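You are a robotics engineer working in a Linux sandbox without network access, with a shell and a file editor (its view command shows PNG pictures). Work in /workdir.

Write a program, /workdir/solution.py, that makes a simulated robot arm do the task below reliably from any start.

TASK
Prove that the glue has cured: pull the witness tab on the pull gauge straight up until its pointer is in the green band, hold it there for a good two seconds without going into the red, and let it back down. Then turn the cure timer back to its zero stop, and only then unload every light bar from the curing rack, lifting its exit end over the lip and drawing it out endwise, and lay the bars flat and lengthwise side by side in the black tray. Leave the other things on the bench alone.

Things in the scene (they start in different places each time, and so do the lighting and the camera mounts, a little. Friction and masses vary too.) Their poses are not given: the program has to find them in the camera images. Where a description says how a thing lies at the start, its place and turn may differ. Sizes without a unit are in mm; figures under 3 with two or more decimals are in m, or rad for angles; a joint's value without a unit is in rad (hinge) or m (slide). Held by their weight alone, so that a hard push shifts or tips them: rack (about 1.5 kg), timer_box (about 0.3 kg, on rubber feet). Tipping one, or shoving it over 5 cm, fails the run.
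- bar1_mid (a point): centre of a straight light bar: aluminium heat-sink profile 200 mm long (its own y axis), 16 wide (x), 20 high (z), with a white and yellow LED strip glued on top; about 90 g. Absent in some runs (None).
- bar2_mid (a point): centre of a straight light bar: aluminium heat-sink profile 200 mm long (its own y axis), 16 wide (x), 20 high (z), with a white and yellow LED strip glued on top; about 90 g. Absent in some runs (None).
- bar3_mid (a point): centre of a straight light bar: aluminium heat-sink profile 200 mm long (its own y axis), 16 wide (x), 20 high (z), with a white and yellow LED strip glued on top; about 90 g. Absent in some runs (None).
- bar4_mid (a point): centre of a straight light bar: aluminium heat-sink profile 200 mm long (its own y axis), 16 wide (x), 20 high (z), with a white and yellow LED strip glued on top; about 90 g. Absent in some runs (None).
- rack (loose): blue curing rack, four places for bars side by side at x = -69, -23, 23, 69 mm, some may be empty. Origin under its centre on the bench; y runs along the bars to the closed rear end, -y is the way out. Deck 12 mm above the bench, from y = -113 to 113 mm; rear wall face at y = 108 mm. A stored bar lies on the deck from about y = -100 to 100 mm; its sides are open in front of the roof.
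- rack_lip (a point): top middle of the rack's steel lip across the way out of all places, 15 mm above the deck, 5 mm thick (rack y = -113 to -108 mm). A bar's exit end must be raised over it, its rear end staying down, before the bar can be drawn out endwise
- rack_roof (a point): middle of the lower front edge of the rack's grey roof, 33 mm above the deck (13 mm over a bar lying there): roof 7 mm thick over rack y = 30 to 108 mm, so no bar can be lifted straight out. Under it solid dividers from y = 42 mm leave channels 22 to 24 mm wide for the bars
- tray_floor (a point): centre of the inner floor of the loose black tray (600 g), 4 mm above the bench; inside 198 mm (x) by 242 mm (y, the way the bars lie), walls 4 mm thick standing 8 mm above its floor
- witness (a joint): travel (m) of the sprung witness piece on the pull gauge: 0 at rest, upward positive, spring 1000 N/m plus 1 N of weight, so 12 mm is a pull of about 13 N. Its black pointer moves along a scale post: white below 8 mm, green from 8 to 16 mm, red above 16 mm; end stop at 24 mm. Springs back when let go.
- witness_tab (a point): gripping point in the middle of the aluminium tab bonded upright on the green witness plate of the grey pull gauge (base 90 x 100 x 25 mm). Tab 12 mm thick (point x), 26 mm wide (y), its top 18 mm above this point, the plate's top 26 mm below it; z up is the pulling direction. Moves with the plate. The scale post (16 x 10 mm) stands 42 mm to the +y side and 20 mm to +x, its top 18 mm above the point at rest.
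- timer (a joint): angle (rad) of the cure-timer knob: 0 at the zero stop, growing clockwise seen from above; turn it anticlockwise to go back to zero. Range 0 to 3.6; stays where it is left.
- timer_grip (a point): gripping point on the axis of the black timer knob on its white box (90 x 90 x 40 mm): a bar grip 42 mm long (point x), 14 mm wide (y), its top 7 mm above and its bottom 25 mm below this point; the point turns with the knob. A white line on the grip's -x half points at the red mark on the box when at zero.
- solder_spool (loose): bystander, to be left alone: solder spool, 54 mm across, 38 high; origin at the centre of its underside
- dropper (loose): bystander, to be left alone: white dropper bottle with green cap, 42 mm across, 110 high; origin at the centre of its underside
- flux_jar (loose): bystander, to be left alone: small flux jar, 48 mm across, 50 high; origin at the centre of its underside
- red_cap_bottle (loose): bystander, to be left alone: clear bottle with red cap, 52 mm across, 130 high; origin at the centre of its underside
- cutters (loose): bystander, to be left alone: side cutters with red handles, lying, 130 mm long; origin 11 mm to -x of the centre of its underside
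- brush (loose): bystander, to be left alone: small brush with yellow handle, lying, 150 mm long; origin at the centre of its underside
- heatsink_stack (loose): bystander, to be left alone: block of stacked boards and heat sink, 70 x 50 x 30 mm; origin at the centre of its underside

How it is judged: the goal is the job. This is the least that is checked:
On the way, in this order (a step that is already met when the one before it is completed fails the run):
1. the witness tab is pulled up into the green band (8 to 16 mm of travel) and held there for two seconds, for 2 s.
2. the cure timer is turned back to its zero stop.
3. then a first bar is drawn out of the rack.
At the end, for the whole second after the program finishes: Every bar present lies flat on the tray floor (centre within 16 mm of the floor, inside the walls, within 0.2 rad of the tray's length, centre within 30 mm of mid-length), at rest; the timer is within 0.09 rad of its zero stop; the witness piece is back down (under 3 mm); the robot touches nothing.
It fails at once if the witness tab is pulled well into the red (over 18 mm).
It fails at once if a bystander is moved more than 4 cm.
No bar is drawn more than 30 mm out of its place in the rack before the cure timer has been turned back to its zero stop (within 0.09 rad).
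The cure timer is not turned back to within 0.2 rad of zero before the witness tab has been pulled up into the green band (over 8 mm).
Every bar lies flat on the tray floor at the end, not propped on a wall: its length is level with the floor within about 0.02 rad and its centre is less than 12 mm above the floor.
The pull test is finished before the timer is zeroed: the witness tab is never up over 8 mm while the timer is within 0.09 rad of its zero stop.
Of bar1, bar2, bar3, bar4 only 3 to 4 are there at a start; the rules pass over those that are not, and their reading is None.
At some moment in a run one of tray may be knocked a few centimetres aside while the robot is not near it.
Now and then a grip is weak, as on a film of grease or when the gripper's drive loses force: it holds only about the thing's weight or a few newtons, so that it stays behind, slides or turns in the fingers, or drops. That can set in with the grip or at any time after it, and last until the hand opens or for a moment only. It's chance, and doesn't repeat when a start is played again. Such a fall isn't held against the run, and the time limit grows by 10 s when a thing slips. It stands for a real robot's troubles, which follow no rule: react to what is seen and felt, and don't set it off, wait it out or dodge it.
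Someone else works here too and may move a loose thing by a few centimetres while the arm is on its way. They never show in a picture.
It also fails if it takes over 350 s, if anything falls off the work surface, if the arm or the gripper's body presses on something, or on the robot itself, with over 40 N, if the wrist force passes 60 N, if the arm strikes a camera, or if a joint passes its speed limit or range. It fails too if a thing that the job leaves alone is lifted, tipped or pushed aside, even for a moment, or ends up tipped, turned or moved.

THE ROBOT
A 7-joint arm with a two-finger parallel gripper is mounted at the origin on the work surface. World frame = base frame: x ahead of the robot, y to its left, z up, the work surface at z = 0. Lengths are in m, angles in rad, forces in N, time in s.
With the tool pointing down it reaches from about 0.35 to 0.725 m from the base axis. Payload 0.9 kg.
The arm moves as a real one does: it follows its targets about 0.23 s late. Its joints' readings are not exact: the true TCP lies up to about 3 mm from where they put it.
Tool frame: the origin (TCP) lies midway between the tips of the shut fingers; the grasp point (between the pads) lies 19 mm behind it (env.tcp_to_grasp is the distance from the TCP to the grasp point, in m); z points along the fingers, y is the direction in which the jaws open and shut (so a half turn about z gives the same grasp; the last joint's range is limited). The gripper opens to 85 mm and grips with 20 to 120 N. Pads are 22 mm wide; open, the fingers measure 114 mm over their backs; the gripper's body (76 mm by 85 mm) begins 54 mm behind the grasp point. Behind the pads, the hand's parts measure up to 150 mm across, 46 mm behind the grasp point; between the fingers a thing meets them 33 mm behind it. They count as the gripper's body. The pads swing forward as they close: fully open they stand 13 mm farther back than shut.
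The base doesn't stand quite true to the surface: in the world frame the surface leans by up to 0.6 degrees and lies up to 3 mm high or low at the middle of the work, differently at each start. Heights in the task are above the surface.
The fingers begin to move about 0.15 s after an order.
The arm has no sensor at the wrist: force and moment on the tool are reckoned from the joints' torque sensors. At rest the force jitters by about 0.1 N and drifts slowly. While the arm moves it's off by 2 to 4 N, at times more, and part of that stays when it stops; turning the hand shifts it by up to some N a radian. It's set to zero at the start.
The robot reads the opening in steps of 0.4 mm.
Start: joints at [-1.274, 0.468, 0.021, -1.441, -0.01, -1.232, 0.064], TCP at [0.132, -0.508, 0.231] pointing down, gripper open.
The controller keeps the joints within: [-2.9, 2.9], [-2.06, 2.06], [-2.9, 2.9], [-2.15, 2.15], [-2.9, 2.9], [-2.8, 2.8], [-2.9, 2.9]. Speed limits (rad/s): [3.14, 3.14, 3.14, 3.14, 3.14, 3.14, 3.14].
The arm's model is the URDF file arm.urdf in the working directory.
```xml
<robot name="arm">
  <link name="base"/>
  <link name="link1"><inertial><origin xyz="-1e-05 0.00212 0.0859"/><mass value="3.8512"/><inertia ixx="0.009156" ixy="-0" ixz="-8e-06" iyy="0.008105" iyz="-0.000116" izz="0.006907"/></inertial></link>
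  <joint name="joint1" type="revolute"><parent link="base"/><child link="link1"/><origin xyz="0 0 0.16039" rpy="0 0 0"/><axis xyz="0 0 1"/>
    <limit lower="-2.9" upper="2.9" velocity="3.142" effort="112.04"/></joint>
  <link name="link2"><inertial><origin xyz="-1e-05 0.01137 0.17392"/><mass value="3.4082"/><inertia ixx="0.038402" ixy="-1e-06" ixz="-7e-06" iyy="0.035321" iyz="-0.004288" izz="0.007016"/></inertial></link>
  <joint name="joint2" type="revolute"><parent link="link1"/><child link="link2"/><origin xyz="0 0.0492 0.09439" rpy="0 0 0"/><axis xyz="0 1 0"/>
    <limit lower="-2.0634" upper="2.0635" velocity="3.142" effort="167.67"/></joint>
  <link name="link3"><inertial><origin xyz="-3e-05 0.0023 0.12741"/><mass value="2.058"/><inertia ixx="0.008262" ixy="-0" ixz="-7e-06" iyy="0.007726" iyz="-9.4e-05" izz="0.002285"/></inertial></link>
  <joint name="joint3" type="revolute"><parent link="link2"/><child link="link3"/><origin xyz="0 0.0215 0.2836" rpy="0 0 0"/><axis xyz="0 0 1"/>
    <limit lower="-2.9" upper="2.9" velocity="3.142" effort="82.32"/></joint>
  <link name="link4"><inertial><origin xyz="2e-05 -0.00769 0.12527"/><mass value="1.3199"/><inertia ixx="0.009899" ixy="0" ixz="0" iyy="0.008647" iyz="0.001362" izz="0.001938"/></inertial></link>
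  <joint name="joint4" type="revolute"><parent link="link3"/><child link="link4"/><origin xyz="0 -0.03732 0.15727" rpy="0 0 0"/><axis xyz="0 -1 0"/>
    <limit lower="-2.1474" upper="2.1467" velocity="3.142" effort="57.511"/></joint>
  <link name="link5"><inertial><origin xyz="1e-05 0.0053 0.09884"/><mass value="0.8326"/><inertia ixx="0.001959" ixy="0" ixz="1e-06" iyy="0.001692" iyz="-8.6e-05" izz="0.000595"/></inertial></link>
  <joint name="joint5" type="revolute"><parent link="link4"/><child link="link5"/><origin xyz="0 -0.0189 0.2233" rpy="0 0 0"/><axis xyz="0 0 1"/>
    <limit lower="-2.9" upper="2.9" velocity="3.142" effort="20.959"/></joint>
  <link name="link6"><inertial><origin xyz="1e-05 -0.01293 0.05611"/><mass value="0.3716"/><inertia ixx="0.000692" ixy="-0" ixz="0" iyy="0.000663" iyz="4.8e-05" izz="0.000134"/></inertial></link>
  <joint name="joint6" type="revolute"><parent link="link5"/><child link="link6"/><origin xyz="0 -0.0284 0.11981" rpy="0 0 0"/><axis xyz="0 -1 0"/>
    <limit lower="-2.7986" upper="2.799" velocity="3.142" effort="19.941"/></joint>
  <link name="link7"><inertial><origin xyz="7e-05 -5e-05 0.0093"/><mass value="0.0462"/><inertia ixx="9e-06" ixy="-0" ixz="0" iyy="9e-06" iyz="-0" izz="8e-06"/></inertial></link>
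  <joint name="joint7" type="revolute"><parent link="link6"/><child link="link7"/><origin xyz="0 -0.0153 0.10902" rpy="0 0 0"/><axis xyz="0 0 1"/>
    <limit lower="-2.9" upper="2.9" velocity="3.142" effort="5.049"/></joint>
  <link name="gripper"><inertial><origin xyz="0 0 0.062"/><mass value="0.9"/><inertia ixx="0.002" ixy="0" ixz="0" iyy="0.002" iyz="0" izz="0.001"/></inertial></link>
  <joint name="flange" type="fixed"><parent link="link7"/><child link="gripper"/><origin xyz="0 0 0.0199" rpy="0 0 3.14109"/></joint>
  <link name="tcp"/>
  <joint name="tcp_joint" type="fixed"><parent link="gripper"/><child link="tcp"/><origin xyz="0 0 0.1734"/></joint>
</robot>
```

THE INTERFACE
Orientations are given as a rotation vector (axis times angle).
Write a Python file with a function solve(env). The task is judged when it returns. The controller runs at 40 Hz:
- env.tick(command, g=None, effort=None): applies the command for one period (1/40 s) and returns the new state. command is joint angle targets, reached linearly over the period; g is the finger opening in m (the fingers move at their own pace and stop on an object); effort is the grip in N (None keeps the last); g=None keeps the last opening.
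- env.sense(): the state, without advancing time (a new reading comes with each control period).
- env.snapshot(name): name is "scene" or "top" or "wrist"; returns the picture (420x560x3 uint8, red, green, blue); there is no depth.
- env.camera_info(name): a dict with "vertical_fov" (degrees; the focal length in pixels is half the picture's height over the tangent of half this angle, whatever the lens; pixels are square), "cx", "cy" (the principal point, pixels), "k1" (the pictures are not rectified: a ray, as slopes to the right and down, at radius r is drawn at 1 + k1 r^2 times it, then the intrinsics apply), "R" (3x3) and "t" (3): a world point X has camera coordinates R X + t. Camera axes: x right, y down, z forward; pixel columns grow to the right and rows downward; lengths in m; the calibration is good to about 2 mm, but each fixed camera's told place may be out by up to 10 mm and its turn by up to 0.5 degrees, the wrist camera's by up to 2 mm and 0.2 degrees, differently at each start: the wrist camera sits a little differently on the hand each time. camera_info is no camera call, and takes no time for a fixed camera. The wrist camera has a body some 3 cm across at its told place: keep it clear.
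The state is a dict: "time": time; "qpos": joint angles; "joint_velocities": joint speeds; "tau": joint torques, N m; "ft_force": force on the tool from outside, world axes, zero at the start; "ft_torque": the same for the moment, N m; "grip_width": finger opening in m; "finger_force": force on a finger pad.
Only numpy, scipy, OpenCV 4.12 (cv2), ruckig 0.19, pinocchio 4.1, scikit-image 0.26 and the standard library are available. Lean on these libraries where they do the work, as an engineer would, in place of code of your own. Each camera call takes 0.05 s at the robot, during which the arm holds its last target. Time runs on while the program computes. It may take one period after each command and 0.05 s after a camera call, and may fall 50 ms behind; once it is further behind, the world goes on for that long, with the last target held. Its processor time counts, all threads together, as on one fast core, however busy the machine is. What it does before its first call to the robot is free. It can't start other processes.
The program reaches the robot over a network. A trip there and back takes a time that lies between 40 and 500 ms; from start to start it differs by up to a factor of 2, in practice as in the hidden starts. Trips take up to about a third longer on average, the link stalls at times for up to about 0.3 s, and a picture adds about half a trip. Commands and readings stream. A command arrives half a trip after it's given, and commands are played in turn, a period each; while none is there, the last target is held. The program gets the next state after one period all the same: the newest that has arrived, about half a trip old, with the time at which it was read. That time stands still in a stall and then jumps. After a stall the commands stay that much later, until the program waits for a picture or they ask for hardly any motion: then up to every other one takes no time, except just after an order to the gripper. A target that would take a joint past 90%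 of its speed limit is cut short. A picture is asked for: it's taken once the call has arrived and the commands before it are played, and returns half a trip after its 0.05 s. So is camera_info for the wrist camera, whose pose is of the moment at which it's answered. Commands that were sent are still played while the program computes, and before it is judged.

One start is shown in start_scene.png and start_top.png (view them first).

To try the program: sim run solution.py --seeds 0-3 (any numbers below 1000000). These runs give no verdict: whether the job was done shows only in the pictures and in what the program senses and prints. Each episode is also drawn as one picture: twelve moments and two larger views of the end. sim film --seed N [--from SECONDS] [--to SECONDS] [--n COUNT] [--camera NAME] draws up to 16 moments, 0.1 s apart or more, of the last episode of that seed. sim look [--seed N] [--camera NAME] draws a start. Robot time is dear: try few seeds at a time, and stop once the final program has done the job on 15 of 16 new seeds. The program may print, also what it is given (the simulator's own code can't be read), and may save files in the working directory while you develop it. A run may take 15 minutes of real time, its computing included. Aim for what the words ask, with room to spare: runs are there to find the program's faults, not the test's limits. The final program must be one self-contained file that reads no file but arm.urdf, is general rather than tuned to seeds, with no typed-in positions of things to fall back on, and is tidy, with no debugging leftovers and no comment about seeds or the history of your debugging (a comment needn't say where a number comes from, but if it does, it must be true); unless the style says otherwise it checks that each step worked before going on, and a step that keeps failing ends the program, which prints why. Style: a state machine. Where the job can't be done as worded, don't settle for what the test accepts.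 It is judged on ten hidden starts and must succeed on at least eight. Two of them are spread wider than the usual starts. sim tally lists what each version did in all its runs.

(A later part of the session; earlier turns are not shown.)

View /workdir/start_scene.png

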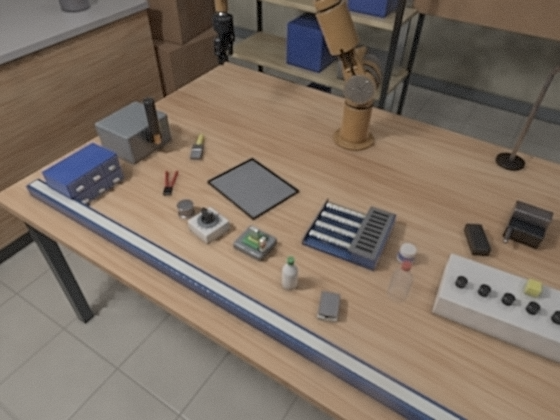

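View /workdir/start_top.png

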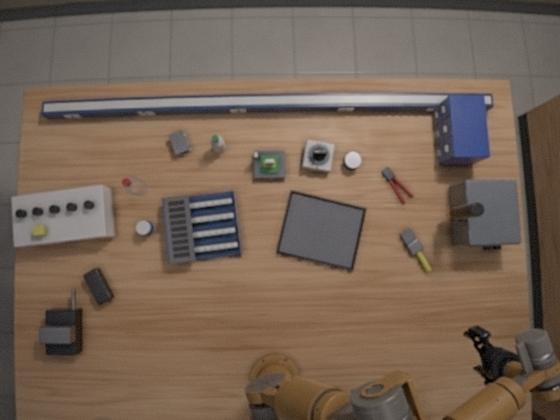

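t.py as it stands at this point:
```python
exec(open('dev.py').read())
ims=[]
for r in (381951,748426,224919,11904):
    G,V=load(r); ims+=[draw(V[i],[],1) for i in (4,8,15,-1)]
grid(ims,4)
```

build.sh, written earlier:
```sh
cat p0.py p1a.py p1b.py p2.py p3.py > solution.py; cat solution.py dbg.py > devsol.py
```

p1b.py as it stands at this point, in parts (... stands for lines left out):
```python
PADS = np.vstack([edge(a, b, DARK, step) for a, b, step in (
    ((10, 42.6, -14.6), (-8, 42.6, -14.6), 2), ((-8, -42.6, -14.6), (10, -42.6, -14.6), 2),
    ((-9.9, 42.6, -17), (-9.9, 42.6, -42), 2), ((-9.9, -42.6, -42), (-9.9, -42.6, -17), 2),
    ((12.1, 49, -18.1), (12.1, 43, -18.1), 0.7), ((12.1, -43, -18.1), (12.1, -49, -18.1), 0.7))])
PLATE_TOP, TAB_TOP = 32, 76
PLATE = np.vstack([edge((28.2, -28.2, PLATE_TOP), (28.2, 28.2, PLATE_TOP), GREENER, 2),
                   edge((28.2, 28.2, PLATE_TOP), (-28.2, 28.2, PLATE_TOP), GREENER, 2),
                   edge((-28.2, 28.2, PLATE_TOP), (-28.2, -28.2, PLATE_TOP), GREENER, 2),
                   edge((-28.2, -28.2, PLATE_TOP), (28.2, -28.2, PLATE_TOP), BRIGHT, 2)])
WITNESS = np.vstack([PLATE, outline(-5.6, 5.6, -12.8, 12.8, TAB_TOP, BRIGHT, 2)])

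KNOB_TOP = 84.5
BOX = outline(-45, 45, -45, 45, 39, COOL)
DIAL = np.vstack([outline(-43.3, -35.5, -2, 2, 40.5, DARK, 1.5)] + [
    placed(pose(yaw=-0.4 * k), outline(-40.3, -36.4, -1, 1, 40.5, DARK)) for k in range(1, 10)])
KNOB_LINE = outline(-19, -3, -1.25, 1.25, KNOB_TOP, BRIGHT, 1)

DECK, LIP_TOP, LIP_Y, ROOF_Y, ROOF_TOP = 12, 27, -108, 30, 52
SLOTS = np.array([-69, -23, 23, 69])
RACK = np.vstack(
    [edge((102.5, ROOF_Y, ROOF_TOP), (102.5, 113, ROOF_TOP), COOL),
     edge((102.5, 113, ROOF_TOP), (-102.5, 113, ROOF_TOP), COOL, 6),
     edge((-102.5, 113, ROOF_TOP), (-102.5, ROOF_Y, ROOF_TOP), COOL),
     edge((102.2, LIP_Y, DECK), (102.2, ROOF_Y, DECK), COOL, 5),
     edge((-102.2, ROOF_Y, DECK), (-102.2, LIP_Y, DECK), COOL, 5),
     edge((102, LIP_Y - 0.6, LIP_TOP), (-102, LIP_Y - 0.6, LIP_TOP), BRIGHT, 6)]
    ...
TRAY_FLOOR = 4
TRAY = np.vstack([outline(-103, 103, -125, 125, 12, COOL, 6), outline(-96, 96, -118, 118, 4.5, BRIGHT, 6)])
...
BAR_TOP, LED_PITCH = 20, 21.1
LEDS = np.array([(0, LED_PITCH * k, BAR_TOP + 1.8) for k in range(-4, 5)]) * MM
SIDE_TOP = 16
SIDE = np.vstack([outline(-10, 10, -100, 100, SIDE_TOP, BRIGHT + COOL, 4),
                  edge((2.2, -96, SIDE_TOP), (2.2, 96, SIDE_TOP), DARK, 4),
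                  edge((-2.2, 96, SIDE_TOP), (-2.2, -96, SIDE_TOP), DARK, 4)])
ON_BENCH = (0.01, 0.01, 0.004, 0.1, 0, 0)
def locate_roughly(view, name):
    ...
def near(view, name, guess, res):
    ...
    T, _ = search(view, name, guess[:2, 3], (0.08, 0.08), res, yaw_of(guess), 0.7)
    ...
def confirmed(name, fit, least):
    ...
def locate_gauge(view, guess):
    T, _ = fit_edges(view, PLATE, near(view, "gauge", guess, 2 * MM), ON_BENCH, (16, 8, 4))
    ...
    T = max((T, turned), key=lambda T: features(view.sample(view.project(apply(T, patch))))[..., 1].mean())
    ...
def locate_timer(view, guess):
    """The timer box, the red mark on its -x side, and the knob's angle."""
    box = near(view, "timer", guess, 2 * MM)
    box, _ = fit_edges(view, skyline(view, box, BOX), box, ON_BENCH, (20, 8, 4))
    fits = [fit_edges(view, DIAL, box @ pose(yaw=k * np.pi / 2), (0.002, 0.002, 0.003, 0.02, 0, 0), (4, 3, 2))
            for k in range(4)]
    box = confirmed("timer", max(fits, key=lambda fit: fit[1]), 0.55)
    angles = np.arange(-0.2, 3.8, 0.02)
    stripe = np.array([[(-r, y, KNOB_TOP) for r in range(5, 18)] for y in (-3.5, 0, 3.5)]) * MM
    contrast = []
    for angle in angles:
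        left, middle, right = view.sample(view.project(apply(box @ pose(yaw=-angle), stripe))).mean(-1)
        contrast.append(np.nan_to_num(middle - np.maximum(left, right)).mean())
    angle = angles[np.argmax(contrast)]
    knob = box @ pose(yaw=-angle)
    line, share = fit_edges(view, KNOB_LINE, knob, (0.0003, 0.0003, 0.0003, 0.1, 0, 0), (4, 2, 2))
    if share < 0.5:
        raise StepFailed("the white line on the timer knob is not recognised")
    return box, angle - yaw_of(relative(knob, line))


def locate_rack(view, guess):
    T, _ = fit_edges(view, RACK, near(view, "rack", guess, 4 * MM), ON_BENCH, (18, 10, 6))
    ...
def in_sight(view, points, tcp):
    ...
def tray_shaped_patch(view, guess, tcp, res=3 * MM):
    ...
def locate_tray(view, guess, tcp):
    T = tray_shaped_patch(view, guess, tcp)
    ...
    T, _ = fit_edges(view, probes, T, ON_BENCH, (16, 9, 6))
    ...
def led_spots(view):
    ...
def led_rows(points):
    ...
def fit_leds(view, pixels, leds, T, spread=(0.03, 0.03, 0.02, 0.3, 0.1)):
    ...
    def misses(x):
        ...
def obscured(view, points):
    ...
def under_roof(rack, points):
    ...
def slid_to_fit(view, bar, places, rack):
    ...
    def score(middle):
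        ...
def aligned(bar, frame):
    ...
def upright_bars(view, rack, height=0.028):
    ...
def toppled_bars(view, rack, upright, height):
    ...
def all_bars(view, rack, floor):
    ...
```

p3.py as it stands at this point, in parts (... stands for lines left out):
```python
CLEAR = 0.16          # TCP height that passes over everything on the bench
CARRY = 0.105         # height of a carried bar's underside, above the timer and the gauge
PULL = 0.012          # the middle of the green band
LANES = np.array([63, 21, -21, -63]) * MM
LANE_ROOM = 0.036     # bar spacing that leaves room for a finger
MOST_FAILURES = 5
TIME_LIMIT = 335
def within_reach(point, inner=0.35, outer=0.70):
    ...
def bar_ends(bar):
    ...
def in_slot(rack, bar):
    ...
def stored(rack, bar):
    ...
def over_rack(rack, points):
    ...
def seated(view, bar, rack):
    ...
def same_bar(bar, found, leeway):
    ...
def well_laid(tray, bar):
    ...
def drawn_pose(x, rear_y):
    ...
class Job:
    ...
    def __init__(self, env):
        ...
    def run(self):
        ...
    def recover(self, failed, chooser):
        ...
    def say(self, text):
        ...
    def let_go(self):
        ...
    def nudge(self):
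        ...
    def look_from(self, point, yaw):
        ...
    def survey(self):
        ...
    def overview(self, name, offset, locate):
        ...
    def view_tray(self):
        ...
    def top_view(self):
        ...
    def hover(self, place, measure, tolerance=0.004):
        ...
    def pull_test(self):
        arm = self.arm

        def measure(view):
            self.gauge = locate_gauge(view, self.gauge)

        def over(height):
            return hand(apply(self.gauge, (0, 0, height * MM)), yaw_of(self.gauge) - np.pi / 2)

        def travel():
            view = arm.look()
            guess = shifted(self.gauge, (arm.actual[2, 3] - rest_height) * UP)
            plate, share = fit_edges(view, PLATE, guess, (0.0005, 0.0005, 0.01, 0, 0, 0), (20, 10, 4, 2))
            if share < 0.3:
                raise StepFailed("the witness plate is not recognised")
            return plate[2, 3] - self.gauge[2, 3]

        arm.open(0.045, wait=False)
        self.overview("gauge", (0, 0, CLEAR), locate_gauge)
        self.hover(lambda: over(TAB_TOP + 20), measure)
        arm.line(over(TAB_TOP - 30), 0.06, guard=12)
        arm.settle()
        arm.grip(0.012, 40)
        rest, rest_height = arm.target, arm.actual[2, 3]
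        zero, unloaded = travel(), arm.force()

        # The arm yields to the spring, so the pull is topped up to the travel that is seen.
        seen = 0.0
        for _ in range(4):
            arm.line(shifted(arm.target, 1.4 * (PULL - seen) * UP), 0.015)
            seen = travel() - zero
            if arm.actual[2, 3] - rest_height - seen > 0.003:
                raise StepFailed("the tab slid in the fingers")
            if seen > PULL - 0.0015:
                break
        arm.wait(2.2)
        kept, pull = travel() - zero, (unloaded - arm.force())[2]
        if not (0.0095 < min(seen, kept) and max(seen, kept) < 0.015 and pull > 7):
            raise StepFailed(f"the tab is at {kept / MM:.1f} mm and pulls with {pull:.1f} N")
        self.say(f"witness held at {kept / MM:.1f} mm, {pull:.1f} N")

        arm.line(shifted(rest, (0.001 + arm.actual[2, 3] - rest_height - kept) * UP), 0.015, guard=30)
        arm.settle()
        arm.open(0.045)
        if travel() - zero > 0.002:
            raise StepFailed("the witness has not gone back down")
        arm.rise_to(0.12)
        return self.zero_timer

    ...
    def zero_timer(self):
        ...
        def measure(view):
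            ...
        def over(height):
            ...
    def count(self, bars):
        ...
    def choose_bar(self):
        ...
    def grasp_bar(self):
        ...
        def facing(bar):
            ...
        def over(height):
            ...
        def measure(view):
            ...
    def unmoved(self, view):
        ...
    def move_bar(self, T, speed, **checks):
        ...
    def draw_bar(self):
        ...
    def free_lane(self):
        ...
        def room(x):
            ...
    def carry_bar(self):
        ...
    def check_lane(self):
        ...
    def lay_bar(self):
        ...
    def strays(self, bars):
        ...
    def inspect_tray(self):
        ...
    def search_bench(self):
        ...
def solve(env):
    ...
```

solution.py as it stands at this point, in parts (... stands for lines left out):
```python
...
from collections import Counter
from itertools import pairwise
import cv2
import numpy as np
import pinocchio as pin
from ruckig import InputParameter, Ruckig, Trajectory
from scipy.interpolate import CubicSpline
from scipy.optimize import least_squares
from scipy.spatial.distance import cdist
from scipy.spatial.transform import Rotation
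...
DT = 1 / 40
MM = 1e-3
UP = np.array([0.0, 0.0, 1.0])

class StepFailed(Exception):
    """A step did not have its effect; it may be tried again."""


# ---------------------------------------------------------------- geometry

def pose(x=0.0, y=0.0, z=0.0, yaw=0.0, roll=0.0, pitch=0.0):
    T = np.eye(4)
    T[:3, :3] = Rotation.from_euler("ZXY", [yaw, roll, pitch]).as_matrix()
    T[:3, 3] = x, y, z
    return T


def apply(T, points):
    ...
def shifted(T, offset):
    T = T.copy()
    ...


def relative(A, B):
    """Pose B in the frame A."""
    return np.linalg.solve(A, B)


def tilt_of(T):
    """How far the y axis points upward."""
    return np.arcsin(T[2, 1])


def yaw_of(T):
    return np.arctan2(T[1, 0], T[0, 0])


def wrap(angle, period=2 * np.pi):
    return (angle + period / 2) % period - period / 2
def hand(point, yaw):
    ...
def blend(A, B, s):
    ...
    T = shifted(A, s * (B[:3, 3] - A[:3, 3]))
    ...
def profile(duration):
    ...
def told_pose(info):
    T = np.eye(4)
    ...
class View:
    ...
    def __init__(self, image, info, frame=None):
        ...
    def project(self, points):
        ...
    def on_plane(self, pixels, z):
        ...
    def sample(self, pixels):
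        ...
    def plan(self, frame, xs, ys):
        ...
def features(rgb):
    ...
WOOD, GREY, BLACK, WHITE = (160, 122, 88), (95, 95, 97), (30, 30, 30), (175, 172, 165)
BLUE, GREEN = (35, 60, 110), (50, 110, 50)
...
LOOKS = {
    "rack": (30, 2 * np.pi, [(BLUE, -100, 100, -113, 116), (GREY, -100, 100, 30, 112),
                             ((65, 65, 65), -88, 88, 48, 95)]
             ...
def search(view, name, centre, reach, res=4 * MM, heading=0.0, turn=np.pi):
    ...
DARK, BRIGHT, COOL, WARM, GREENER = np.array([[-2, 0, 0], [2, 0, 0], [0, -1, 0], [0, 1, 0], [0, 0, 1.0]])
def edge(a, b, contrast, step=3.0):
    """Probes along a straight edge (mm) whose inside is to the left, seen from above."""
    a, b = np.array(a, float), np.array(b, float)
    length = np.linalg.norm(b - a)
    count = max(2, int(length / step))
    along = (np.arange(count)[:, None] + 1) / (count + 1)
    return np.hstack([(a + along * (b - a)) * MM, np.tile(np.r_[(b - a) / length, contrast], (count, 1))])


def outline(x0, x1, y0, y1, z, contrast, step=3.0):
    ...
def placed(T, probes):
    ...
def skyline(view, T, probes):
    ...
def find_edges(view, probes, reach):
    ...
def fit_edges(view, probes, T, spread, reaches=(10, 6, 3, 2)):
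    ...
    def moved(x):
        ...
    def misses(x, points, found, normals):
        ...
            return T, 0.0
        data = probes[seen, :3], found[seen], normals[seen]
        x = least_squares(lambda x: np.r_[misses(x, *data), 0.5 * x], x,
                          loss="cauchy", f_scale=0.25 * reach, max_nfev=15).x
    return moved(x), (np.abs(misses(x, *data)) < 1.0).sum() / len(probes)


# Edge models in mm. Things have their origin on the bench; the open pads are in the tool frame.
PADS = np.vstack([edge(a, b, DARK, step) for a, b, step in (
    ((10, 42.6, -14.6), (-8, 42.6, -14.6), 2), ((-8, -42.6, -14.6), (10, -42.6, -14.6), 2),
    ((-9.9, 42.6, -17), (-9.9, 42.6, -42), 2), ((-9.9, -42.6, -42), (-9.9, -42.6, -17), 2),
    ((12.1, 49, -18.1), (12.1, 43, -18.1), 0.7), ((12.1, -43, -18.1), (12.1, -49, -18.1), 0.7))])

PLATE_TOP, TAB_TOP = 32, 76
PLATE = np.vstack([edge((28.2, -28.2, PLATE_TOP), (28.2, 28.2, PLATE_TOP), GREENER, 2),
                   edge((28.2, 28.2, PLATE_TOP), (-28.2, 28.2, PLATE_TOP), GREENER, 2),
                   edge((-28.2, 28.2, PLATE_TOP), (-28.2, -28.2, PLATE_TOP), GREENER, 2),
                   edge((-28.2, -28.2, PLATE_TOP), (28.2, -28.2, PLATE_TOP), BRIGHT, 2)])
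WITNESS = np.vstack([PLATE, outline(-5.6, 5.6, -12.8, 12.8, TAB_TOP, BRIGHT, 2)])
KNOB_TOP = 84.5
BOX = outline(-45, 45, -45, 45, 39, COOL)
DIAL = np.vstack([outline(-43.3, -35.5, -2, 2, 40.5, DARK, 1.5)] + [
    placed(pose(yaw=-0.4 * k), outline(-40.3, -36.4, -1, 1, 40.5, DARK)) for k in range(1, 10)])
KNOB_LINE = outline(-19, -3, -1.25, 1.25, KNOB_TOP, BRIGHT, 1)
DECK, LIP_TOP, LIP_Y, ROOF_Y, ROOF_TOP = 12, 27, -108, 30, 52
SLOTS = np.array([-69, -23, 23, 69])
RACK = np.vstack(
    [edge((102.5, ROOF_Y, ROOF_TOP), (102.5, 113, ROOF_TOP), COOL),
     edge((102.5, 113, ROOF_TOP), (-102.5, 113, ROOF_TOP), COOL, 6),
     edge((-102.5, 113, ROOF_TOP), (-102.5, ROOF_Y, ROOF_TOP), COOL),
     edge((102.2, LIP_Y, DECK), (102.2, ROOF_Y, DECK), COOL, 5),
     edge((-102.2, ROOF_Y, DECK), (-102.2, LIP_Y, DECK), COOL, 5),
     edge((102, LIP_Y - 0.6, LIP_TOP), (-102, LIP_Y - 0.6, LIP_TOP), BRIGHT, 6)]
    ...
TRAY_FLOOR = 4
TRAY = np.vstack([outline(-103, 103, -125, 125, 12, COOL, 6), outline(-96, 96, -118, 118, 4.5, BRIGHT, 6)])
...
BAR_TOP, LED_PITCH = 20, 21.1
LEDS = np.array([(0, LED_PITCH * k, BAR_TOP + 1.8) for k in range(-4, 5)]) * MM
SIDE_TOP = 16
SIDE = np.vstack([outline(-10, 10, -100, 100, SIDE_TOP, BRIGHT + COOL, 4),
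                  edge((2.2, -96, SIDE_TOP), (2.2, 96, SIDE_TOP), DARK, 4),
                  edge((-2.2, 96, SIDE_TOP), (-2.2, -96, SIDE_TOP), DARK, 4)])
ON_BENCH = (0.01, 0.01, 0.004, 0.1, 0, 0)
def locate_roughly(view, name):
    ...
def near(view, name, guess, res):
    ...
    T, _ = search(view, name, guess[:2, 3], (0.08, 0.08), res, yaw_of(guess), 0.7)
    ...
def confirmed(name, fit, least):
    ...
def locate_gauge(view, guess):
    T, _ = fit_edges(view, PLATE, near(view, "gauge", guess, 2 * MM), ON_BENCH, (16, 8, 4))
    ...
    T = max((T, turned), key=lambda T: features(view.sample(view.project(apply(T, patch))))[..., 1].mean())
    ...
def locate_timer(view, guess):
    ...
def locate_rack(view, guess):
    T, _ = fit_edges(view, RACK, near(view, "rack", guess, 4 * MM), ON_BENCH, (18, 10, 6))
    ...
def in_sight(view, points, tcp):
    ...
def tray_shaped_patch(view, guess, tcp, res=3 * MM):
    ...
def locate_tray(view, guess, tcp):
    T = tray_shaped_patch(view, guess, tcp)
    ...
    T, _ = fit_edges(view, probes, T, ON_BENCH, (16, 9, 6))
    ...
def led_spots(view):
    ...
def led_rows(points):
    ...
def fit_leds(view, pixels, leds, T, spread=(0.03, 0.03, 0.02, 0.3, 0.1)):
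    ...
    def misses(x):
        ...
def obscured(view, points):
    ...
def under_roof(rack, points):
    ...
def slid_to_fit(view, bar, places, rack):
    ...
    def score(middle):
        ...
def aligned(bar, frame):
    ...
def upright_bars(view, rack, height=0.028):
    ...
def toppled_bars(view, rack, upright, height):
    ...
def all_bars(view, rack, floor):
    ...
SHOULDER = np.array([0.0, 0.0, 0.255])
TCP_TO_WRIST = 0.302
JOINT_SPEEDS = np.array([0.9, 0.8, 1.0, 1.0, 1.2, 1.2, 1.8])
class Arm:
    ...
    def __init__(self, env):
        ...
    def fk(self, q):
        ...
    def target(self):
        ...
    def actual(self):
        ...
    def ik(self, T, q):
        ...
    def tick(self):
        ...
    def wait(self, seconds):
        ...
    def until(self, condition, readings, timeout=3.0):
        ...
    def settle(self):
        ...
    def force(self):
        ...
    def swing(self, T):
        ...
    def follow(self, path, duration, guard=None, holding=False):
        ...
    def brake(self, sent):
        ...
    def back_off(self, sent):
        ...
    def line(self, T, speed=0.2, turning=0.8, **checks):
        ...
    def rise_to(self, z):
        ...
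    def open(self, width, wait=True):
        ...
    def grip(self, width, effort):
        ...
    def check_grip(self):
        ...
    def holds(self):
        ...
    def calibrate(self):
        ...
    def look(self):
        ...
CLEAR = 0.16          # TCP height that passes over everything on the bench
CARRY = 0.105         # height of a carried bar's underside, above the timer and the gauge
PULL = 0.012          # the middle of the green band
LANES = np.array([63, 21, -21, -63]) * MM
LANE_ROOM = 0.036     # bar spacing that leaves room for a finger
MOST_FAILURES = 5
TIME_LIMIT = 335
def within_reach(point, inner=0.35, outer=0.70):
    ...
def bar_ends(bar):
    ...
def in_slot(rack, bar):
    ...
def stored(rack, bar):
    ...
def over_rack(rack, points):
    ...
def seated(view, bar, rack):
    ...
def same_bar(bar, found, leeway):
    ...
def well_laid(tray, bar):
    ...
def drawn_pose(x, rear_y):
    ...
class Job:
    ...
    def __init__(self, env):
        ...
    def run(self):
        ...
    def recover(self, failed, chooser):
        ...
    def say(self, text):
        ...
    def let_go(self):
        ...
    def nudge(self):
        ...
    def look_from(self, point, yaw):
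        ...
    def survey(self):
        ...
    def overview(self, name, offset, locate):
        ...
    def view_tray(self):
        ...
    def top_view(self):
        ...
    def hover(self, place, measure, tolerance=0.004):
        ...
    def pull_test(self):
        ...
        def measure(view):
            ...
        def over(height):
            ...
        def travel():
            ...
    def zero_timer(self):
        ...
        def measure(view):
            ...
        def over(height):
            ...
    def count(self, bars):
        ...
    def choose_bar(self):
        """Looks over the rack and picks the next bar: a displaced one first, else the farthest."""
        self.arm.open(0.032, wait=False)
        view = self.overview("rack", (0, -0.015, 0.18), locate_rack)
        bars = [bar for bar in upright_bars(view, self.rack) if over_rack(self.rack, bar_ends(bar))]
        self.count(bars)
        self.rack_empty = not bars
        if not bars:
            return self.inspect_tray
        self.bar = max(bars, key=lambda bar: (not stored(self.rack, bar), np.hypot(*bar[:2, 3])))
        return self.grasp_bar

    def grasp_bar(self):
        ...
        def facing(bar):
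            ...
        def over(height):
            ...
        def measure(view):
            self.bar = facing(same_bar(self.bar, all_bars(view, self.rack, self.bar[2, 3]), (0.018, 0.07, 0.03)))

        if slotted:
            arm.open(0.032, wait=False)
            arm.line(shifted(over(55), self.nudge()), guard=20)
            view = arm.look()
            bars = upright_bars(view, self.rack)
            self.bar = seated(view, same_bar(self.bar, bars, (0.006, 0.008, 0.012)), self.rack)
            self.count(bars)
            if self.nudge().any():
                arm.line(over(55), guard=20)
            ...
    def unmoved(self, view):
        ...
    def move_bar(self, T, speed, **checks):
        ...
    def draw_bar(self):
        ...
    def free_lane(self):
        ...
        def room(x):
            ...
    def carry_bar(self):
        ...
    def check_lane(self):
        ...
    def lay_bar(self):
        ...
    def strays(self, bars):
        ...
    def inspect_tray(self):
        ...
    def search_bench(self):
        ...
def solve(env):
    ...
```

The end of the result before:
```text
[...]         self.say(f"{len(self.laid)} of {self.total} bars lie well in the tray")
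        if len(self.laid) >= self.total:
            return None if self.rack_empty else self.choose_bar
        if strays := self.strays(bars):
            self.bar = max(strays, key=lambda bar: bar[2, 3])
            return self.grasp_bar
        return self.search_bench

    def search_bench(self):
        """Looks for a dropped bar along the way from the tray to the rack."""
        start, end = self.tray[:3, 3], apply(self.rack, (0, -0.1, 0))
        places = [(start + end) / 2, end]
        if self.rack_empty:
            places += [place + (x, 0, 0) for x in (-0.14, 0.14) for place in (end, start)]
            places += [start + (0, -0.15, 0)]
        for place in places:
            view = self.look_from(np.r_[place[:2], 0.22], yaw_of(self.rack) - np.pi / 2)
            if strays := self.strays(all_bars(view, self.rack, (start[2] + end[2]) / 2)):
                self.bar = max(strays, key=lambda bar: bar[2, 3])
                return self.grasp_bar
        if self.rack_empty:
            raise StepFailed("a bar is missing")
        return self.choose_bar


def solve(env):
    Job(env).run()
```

```bash
cd /workdir; python - <<'E'
s=open('p0.py').read()
a=s.index('def tilt_of'); b=s.index('def yaw_of'); s=s[:a]+s[b:]
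s=s.replace('''def pose(x=0.0, y=0.0, z=0.0, yaw=0.0, roll=0.0, pitch=0.0):
''','''def pose(x=0.0, y=0.0, z=0.0, yaw=0.0, roll=0.0, pitch=0.0):
    """A pose turned about z (yaw), then its own x (roll), then its own y (pitch)."""
''')
open('p0.py','w').write(s)
s=open('p1b.py').read()
s=s.replace("\n# Edge models in mm.","\n# ---------------------------------------------------------------- the things\n\n# Edge models in mm.")
open('p1b.py','w').write(s)
s=open('p1a.py').read()
s=s.replace('''"""Probes along a straight edge (mm) whose inside is to the left, seen from above."""''','''"""Probes (rows of point, direction, contrast) along a straight edge given in mm,
    whose inside is to the left, seen from above."""''')
open('p1a.py','w').write(s)
s=open('p3.py').read()
a='''        bars = [bar for bar in upright_bars(view, self.rack) if over_rack(self.rack, bar_ends(bar))]
'''
assert a in s
s=s.replace(a,'''        bars = upright_bars(view, self.rack)
        propped = self.rack[2, 3] + ((DECK + LIP_TOP) / 2 + SIDE_TOP) * MM
        bars += toppled_bars(view, self.rack, bars, propped)
        bars = [bar for bar in bars if over_rack(self.rack, bar_ends(bar))]
''')
open('p3.py','w').write(s)
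E
cat > t.py <<'E'
exec(open('dev.py').read())
import re
for f in glob.glob('d/run_*.txt'):
    n=f[6:-4]; G,V=load(n); L=open(f).read().split('\n')
    for a,b in zip(L,L[1:]):
        m=re.search(r'view (\d+) look_from',a)
        if m and ' rack [' in b:
            x=[float(k) for k in b.split('[')[1].split(']')[0].split()]; R=pose(*np.array(x[:3])*MM,x[3]); v=V[int(m[1])]
            u=upright_bars(v,R); t=toppled_bars(v,R,u,R[2,3]+.0355); print(len(u),'TOPPLED' if t else '',end=';')
E
python t.py; sh build.sh; awk 'length>120' solution.py; time sim run solution.py --seeds 1000-1003
```

```text
4 ;4 ;3 ;2 ;2 ;1 ;0 ;3 ;2 ;1 ;0 ;3 ;2 ;1 ;0 ;4 ;3 ;2 ;1 ;0 ;4 ;3 ;2 ;2 ;2 ;1 ;0 ;4 ;3 ;3 ;2 ;1 ;0 ;4 ;3 ;2 ;1 ;seed 1000: ran (101.88 s, 1.09 s of it while the program computed)
  peaks (forces smoothed over 0.04 s; joint_speed as a share of its limit): {'wrist_N': 15.77, 'joint_speed': 0.34}; upsets: ['tray was moved 30 mm at 3.0 s', 'tray knocked at 52.9 s']
  printed:
      18.6 s  witness held at 11.6 mm, 22.1 N
      21.6 s  pull_test failed: the witness has not gone back down
      38.0 s  witness held at 11.4 mm, 19.5 N
      41.0 s  pull_test failed: the witness has not gone back down
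      57.4 s  witness held at 10.7 mm, 17.7 N
      60.4 s  pull_test failed: the witness has not gone back down
      76.8 s  witness held at 12.1 mm, 19.2 N
      79.8 s  pull_test failed: the witness has not gone back down
      96.4 s  witness held at 11.4 mm, 20.8 N
      99.5 s  pull_test failed: the witness has not gone back down
     100.4 s  giving up: pull_test keeps failing (the witness has not gone back down)
seed 1001: ran (102.07 s, 2.29 s of it while the program computed)
  peaks (forces smoothed over 0.04 s; joint_speed as a share of its limit): {'wrist_N': 15.25, 'joint_speed': 0.53}; upsets: ['tray knocked at 40.7 s', 'tray was moved 31 mm at 53.8 s']
  printed:
      18.0 s  witness held at 11.3 mm, 17.9 N
      27.0 s  turning the timer back from 1.21 rad
      31.8 s  timer at -0.005 rad
      39.2 s  grasp_bar failed: the grip is weak, 4 N
      55.2 s  check_lane failed: the tray has moved
      59.8 s  bar 1 of 3 is put down
      77.8 s  bar 2 of 3 is put down
      96.0 s  bar 3 of 3 is put down
     100.6 s  3 of 3 bars lie well in the tray
     100.6 s  job done
seed 1002: ran (104.89 s, 2.41 s of it while the program computed)
  peaks (forces smoothed over 0.04 s; joint_speed as a share of its limit): {'wrist_N': 16.06, 'joint_speed': 0.53}; upsets: ['tray knocked at 53.8 s']
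  printed:
      18.1 s  witness held at 10.3 mm, 16.7 N
      27.5 s  turning the timer back from 1.22 rad
      32.2 s  timer at 0.003 rad
      52.1 s  bar 1 of 3 is put down
      71.8 s  check_lane failed: the tray is not recognised (20% of its edges seen)
      77.7 s  bar 2 of 3 is put down
      97.9 s  bar 3 of 3 is put down
     103.4 s  3 of 3 bars lie well in the tray
     103.4 s  job done
seed 1003: ran (121.59 s, 2.24 s of it while the program computed)
  peaks (forces smoothed over 0.04 s; joint_speed as a share of its limit): {'wrist_N': 15.45, 'joint_speed': 0.52}; upsets: ['tray was moved 34 mm at 2.7 s', 'tray knocked at 33.4 s']
  printed:
      18.0 s  witness held at 11.6 mm, 20.2 N
      27.8 s  turning the timer back from 2.43 rad
      34.5 s  zero_timer failed: the timer is not recognised (29% of its edges seen)
      37.3 s  timer at 0.001 rad
      53.6 s  check_lane failed: the tray has moved
      58.2 s  bar 1 of 4 is put down
      77.1 s  bar 2 of 4 is put down
      96.1 s  bar 3 of 4 is put down
     115.1 s  bar 4 of 4 is put down
     120.0 s  4 of 4 bars lie well in the tray
     120.0 s  job done
seed 1000 drawn, picture: /workdir/pics/film_51_1000.png
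seed 1001 drawn, picture: /workdir/pics/film_51_1001.png
seed 1002 drawn, picture: /workdir/pics/film_51_1002.png
seed 1003 drawn, picture: /workdir/pics/film_51_1003.png
4 run

real	3m43.192s
user	0m0.057s
sys	0m0.016s
```

```bash
cd /workdir; (cat devsol.py; echo "
MOST_FAILURES=1
def choose_bar(j): return None
Job.choose_bar=choose_bar
_fe=fit_edges
def fit_edges(v,p,*a):
    r=_fe(v,p,*a)
    if p is PLATE and a[1][0]<.001: L('  plate',p6(r[0]),r[1])
    return r") > devshort.py; sim run devshort.py --seeds 1000,1003 | tee o.txt; for r in $(grep -o 'd/run_[0-9]*' o.txt); do grep -v move $r.txt; done
```

```text
seed 1000: ran (26.93 s, 0.79 s of it while the program computed)
  peaks (forces smoothed over 0.04 s; joint_speed as a share of its limit): {'wrist_N': 16.96, 'joint_speed': 0.34}; upsets: ['tray was moved 30 mm at 2.9 s']
  printed:
      21.3 s  witness held at 12.4 mm, 19.3 N
      24.5 s  pull_test failed: the witness has not gone back down
      25.4 s  giving up: pull_test keeps failing (the witness has not gone back down)
    d/run_760301
seed 1003: ran (36.61 s, 1.31 s of it while the program computed)
  peaks (forces smoothed over 0.04 s; joint_speed as a share of its limit): {'wrist_N': 15.46, 'joint_speed': 0.49}; upsets: ['tray was moved 34 mm at 2.8 s', 'tray knocked at 33.4 s']
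  printed:
      18.2 s  witness held at 11.7 mm, 22.1 N
      28.1 s  turning the timer back from 2.43 rad
      34.7 s  timer at 0.000 rad
      35.1 s  job done
    d/run_429497
seed 1000 drawn, picture: /workdir/pics/film_53_1000.png
seed 1003 drawn, picture: /workdir/pics/film_53_1003.png
2 run
   0.2 mount [  82.053    6.637 -142.846    1.57    -0.322   -0.001]
   4.4 view 0 look_from F [ 0.53  -2.125  0.042] w 0.045200000000000004 ff 0.0
   4.4   gauge [ 693.736 -117.49    -1.601   -0.065    0.       0.   ] 0.86
   5.9 view 1 hover F [-1.069 -0.677 -0.669] w 0.045200000000000004 ff 0.0
   5.9   gauge [ 693.969 -118.987    0.576   -0.065    0.       0.   ] 0.79
   9.1 view 2 travel F [-2.558  0.012  4.68 ] w 0.0112 ff 45.9
   9.1   plate [ 693.881 -117.541   -3.502   -0.065    0.       0.   ] 0.6607142857142857
  13.4 view 3 travel F [  9.429   0.131 -12.949] w 0.0112 ff 43.1
  13.4   plate [ 693.812 -119.019    6.948   -0.065    0.       0.   ] 0.5714285714285714
  16.3 view 4 travel F [  9.359  -0.707 -14.306] w 0.0112 ff 42.8
  16.3   plate [ 693.713 -119.092    8.958   -0.065    0.       0.   ] 0.5714285714285714
  21.2 view 5 travel F [  8.851  -0.623 -14.859] w 0.0112 ff 42.8
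  21.2   plate [ 693.724 -119.09     8.878   -0.065    0.       0.   ] 0.6160714285714286
  21.3 SAY witness held at 12.4 mm, 19.3 N
  24.5 view 6 travel F [ 0.54  -1.466 -0.351] w 0.0448 ff 0.0
  24.5   plate [ 694.242 -118.24    -1.331   -0.065    0.       0.   ] 0.6607142857142857
  24.5 SAY pull_test failed: the witness has not gone back down
  25.4 SAY giving up: pull_test keeps failing (the witness has not gone back down)
   0.2 mount [  83.17     6.35  -143.411    1.57    -0.322   -0.001]
   4.4 view 0 look_from F [-0.809  0.599  1.003] w 0.045200000000000004 ff 0.0
   4.4   gauge [691.668  55.48   -0.292   0.107   0.      0.   ] 0.88
   5.8 view 1 hover F [0.453 0.624 1.39 ] w 0.045200000000000004 ff 0.0
   5.8   gauge [691.43   54.783  -1.433   0.105   0.      0.   ] 0.84
   9.0 view 2 travel F [-4.618  1.161  9.081] w 0.011600000000000001 ff 45.9
   9.0   plate [691.373  54.35   -1.401   0.105   0.      0.   ] 0.6964285714285714
  13.1 view 3 travel F [  9.724   2.487 -12.536] w 0.0112 ff 42.6
  13.1   plate [691.266  55.213  10.249   0.105   0.      0.   ] 0.6607142857142857
  18.1 view 4 travel F [  9.45    2.11  -12.986] w 0.0112 ff 42.6
  18.1   plate [691.247  55.298  10.268   0.105   0.      0.   ] 0.6875
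  18.2 SAY witness held at 11.7 mm, 22.1 N
  21.2 view 5 travel F [-0.983  0.009  0.6  ] w 0.0448 ff 0.0
  21.2   plate [691.297  54.573  -1.6     0.105   0.      0.   ] 0.5892857142857143
  23.2 view 6 look_from F [0.987 1.431 1.578] w 0.05 ff 0.0
  23.2   timer [ 679.655 -124.437   -1.939   -0.194    0.       0.   ] 0.99
  23.2   angle 2.423707217611323
  23.2   timer [ 679.656 -124.44    -1.933   -0.194    0.       0.   ] 0.99
  23.2   angle 2.4237282732146506
  25.6 view 7 hover F [0.315 1.518 1.86 ] w 0.05 ff 0.0
  25.6   timer [ 679.223 -124.349   -1.816   -0.193    0.       0.   ] 0.93
  25.6   angle 2.4277423310144153
  28.1 SAY turning the timer back from 2.43 rad
  34.7 view 8 zero_timer F [-0.357  0.725 -0.933] w 0.05 ff 0.0
  34.7   timer [ 679.552 -123.705   -1.117   -0.178    0.       0.   ] 0.91
  34.7   angle 5.194477381928811e-05
  34.7 SAY timer at 0.000 rad
  35.1 SAY job done
```

```bash
cd /workdir; cat > t.py <<'E'
exec(open('dev.py').read())
G,V=load(760301); ims=[]
for i,T in ((1,pose(.69397,-.11899,.0006,-.065)),(2,pose(.69388,-.11754,-.0035,-.065)),(3,pose(.6938,-.119,.00695,-.065)),(6,pose(.69424,-.11824,-.0013,-.065))):
    ims.append(draw(V[i],[(T,PLATE)],3)[450:1150,450:1150])
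G,V=load(429497)
ims.append(draw(V[5],[],3)[450:1150,450:1150]); ims.append(draw(V[8],[],3)[300:1000,450:1150])
rng=np.random.default_rng(0)
for k in range(12):
    g=pose(.6792,-.1243,-.0018,-.193)@pose(*rng.normal(0,.001,3),rng.normal(0,.02))
    b=near(V[8],'timer',g,.002); b2,q=fit_edges(V[8],skyline(V[8],b,BOX),b,ON_BENCH,(20,8,4))
    try: r=locate_timer(V[8],g)[1]
    except StepFailed as e: r=e
    print(p6(b)[:4],p6(b2)[:4],q,r)
grid(ims,3)
E
python t.py
```

View /workdir/m.png

```text
[ 683.298 -124.454   -1.16    -0.193] [ 674.287 -122.657   -1.291   -0.185] 0.7 the timer is not recognised (29% of its edges seen)
[ 682.744 -123.842   -0.496   -0.176] [ 674.333 -122.661   -1.299   -0.185] 0.7 the timer is not recognised (29% of its edges seen)
[ 682.267 -125.407   -2.423   -0.194] [ 674.295 -122.662   -1.286   -0.184] 0.7 the timer is not recognised (29% of its edges seen)
[ 682.876 -124.069   -3.046   -0.21 ] [ 674.328 -122.668   -1.275   -0.185] 0.7 the timer is not recognised (29% of its edges seen)
[ 682.605 -124.506   -1.388   -0.174] [ 674.334 -122.67    -1.273   -0.185] 0.7 the timer is not recognised (29% of its edges seen)
[ 683.336 -124.934   -2.465   -0.188] [ 680.184 -123.785   -1.163   -0.177] 0.9 7.515140475321605e-05
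[ 682.105 -124.381   -2.543   -0.213] [ 674.292 -122.659   -1.288   -0.185] 0.7 the timer is not recognised (29% of its edges seen)
[ 682.793 -123.996   -2.81    -0.199] [ 674.311 -122.67    -1.282   -0.184] 0.7 the timer is not recognised (29% of its edges seen)
[ 683.147 -125.739   -1.585   -0.188] [ 674.326 -122.665   -1.276   -0.185] 0.7 the timer is not recognised (29% of its edges seen)
[ 682.533 -124.302   -1.016   -0.165] [ 674.325 -122.669   -1.267   -0.184] 0.7 the timer is not recognised (29% of its edges seen)
[ 682.255 -124.573   -0.454   -0.179] [ 674.331 -122.659   -1.298   -0.185] 0.7 the timer is not recognised (29% of its edges seen)
[ 683.399 -124.659   -0.342   -0.156] [ 674.329 -122.668   -1.275   -0.185] 0.7 the timer is not recognised (29% of its edges seen)
```

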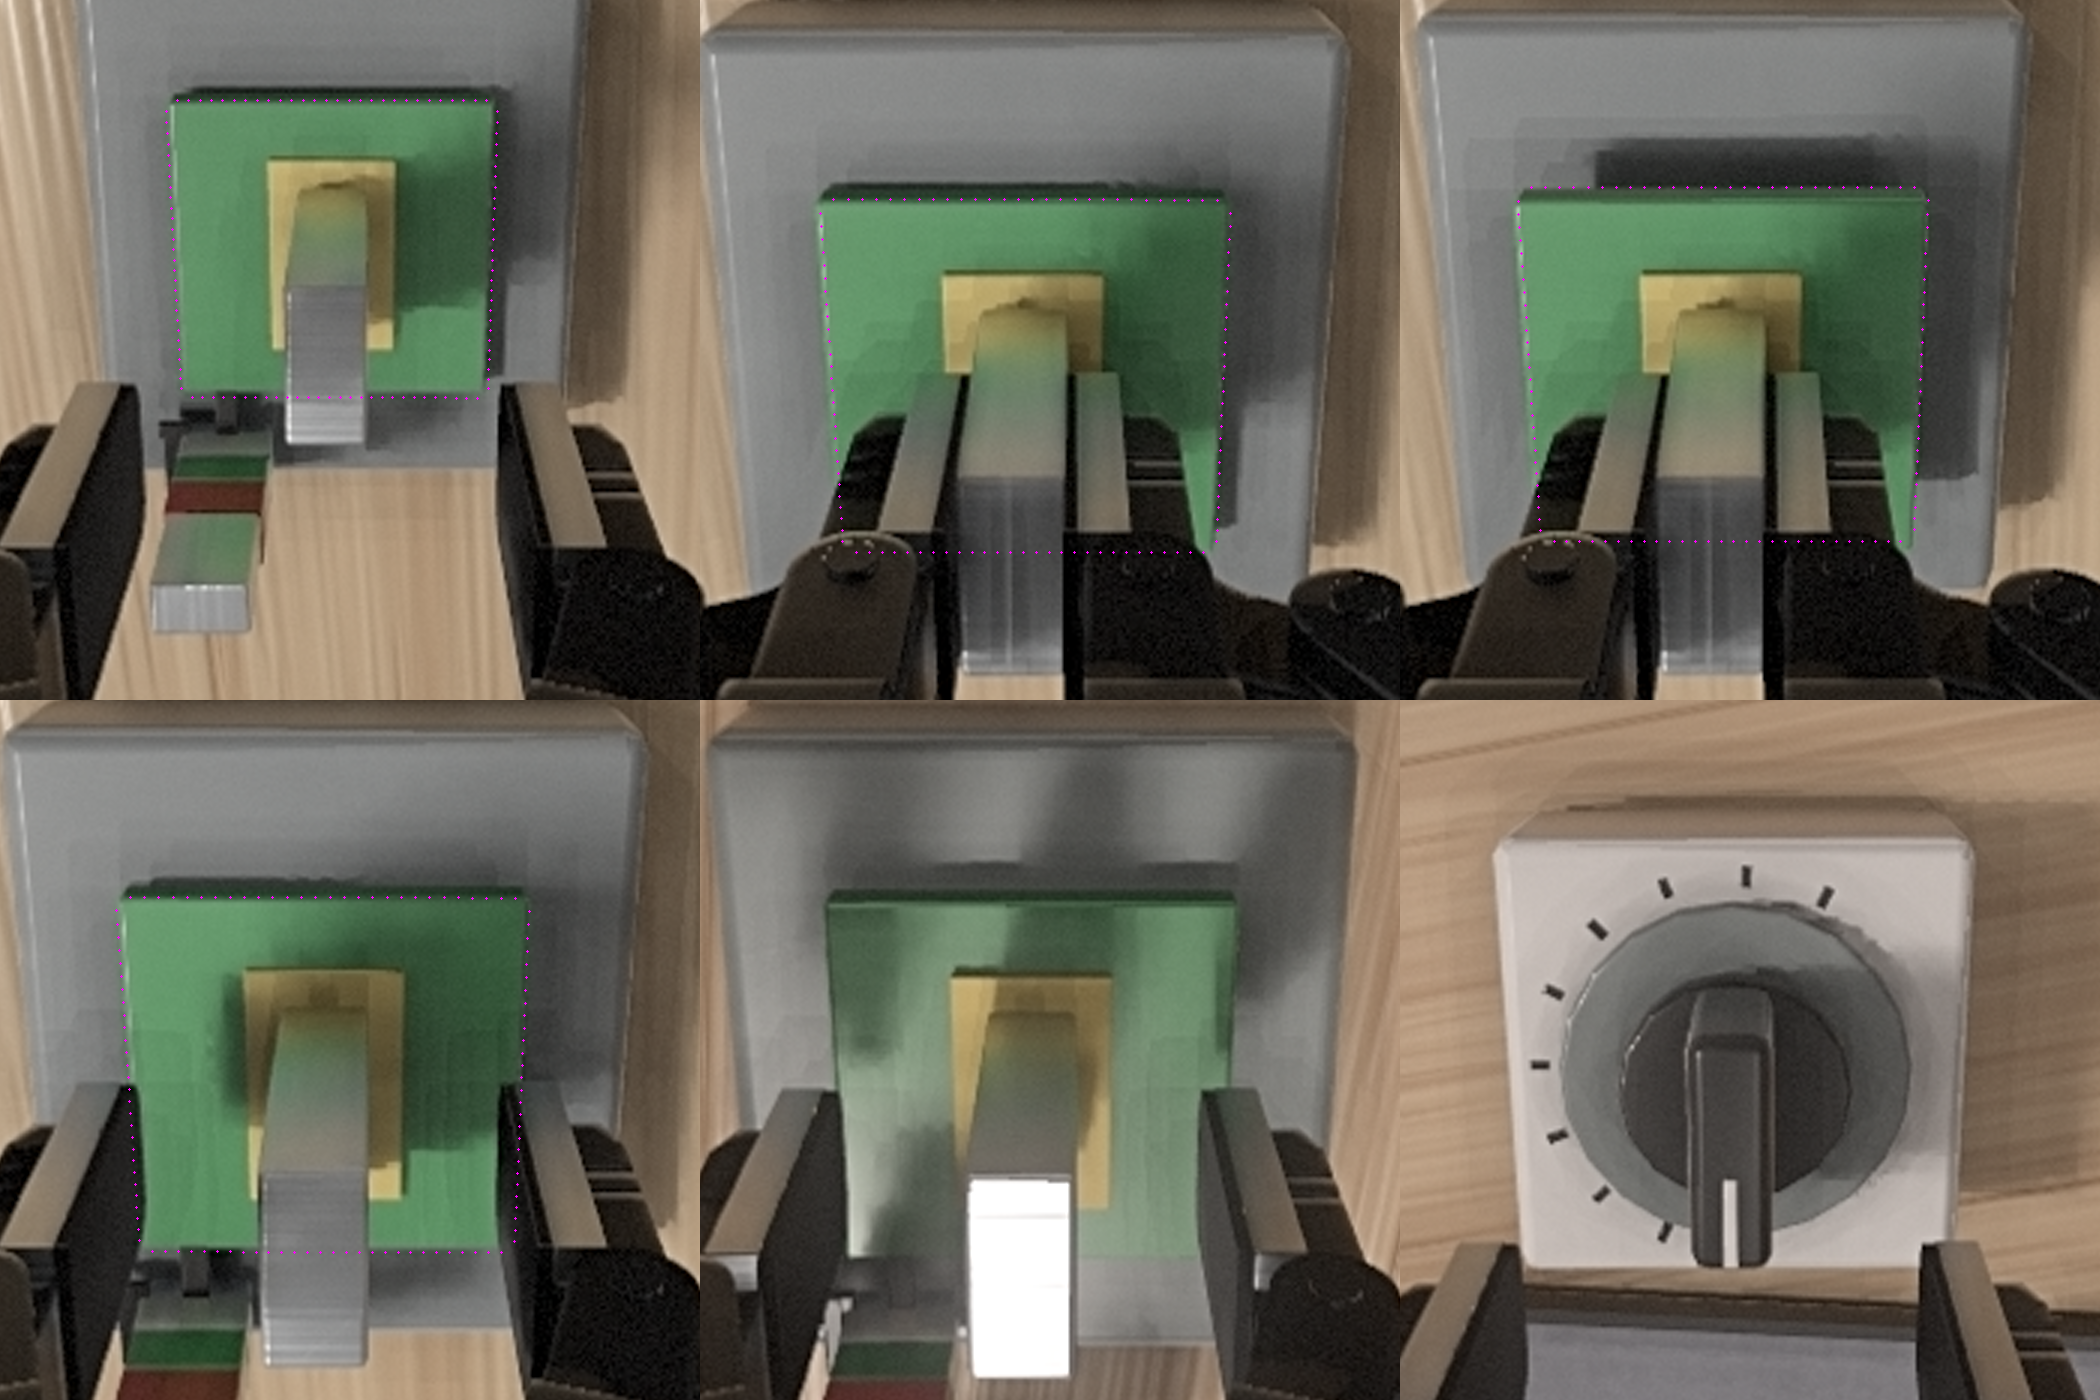

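```bash
cd /workdir; python - <<'E'
s=open('p1b.py').read()
def rep(a,b):
    global s
    assert s.count(a)==1,(a,s.count(a)); s=s.replace(a,b)
rep('''WITNESS = ''','''GLUE = np.vstack([edge((-11.3, -9, 34), (-11.3, -18.3, 34), WARM, 1),      # the part that the pads leave in sight
                  edge((-11.3, -18.3, 34), (11.3, -18.3, 34), WARM, 1),
                  edge((11.3, -18.3, 34), (11.3, -9, 34), WARM, 1)])
WITNESS = ''')
rep("BOX = outline(-45, 45, -45, 45, 39, COOL)","BOX = outline(-45, 45, -45, 45, 39, COOL + BRIGHT / 2)")
a=s.index('    box = near(view, "timer"'); b=s.index('    angles = np.arange')
s=s[:a]+'''    rough, fits = near(view, "timer", guess, 2 * MM), []
    for start, reach in ((rough, 12), (guess, 5), (rough, 22)):
        box, _ = fit_edges(view, skyline(view, start, BOX), start, ON_BENCH, (reach, reach // 2 + 1, 3))
        fits += [fit_edges(view, DIAL, box @ pose(yaw=k * np.pi / 2), (0.002, 0.002, 0.003, 0.02, 0, 0), (4, 3, 2))
                 for k in range(4)]
        if max(share for _, share in fits) > 0.75:
            break
    box = confirmed("timer", max(fits, key=lambda fit: fit[1]), 0.55)
'''+s[b:]
open('p1b.py','w').write(s)
s=open('p3.py').read()
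rep('''            plate, share = fit_edges(view, PLATE, guess, (0.0005, 0.0005, 0.01, 0, 0, 0), (20, 10, 4, 2))
            if share < 0.3:''','''            plate, share = fit_edges(view, GLUE, guess, (0.001, 0, 0.01, 0, 0, 0), (20, 10, 4, 2))
            if share < 0.4:''')
rep("travel() - zero > 0.002","travel() - zero > 0.0025")
open('p3.py','w').write(s)
E
cat > t.py <<'E'
exec(open('dev.py').read())
import re
rng=np.random.default_rng(0)
def vec(b): x=[float(k) for k in b.split('[')[1].split(']')[0].split()]; return pose(*np.array(x[:3])*MM,x[3])
for f in glob.glob('d/run_*.txt'):
    n=f[6:-4]; G,V=load(n); L=open(f).read().split('\n'); first=True
    for a,b in zip(L,L[1:]):
        if ' gauge [' in a: g=vec(a); z0=None
        m=re.search(r'view (\d+) travel',a)
        if m and n!='159019':
            v=V[int(m[1])]
            if z0 is None: z0=v.eye[2]; r0=None
            o=[fit_edges(v,GLUE,shifted(g,(v.eye[2]-z0+d)*UP),(0.001,0,.01,0,0,0),(20,10,4,2)) for d in (0,.011)]
            if r0 is None: r0=o[0][0][2,3]
            print(n,'lift %.1f'%((v.eye[2]-z0)*1e3),['%.1f %.2f'%((T[2,3]-r0)*1e3,q) for T,q in o],'%.1f'%((r0-g[2,3])*1e3))
        m=re.search(r'view (\d+) ',a)
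        if m and ' timer [' in b:
            o=[]
            for k in range(5):
                try: o.append(round(locate_timer(V[int(m[1])],vec(b)@pose(*rng.normal(0,.002 if k<2 else .02,2),0,rng.normal(0,.05)))[1],3))
                except StepFailed as e: o.append('FAIL')
            print('   timer',*o)
E
python t.py
```

```text
760301 lift 0.0 ['0.0 0.80', '-0.0 0.78'] -1.7
760301 lift 11.0 ['11.3 0.80', '11.3 0.78'] -1.7
760301 lift 12.7 ['13.2 0.80', '13.2 0.80'] -1.7
760301 lift 12.7 ['13.1 0.80', '13.1 0.80'] -1.7
760301 lift 1.5 ['-0.2 0.80', '-0.2 0.80'] -1.7
748426 lift 0.0 ['0.0 1.00', '0.0 1.00'] -1.4
748426 lift 10.8 ['10.7 1.00', '10.7 1.00'] -1.4
748426 lift 10.7 ['10.7 1.00', '10.8 0.80'] -1.4
748426 lift 0.7 ['-0.3 0.97', '-0.3 0.97'] -1.4
   timer 2.467 2.467 2.467 2.467 2.467
   timer 2.47 2.471 2.467 2.471 2.467
   timer -0.002 -0.002 -0.002 -0.002 -0.002
11904 lift 0.0 ['0.0 1.00', '0.0 1.00'] -1.4
11904 lift 11.1 ['11.2 1.00', '11.2 1.00'] -1.4
11904 lift 11.0 ['11.3 1.00', '11.3 0.78'] -1.4
11904 lift 1.4 ['0.1 1.00', '0.1 1.00'] -1.4
   timer 2.485 2.486 2.485 2.486 2.485
   timer 2.491 2.491 2.491 2.491 2.491
   timer 0.052 0.052 0.052 0.052 0.052
   timer 0.055 0.055 0.055 0.055 0.055
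   timer -0.0 -0.0 -0.0 -0.0 -0.0
429497 lift 0.0 ['0.0 0.82', '0.0 0.82'] -1.8
429497 lift 11.7 ['11.6 0.80', '11.6 0.80'] -1.8
429497 lift 11.7 ['11.6 0.80', '11.6 0.80'] -1.8
429497 lift 1.1 ['-0.2 0.97', '-0.2 0.97'] -1.8
   timer 2.424 2.424 2.424 2.424 2.424
   timer 2.428 2.428 2.428 2.428 2.427
   timer 0.0 0.0 0.0 0.0 FAIL
224919 lift 0.0 ['0.0 0.78', '-0.0 0.78'] -1.5
224919 lift 10.5 ['10.2 0.78', '10.2 0.78'] -1.5
224919 lift 10.5 ['10.2 0.78', '10.2 0.78'] -1.5
224919 lift -0.7 ['-0.0 0.80', '-0.0 0.80'] -1.5
   timer 1.649 1.649 1.649 1.649 1.649
   timer 1.653 1.653 1.653 1.653 1.653
   timer -0.006 -0.006 -0.006 -0.006 -0.006
586220 lift 0.0 ['0.0 0.97', '0.0 0.97'] -1.3
586220 lift 9.8 ['9.7 1.00', '9.7 1.00'] -1.3
586220 lift 11.9 ['11.8 1.00', '11.8 1.00'] -1.3
586220 lift 13.1 ['12.9 1.00', '12.9 1.00'] -1.3
586220 lift 13.1 ['12.9 1.00', '12.9 1.00'] -1.3
   timer 1.491 1.491 1.491 1.491 1.491
   timer 1.492 1.492 1.492 1.492 1.492
   timer -0.003 -0.002 -0.003 -0.003 -0.002
```

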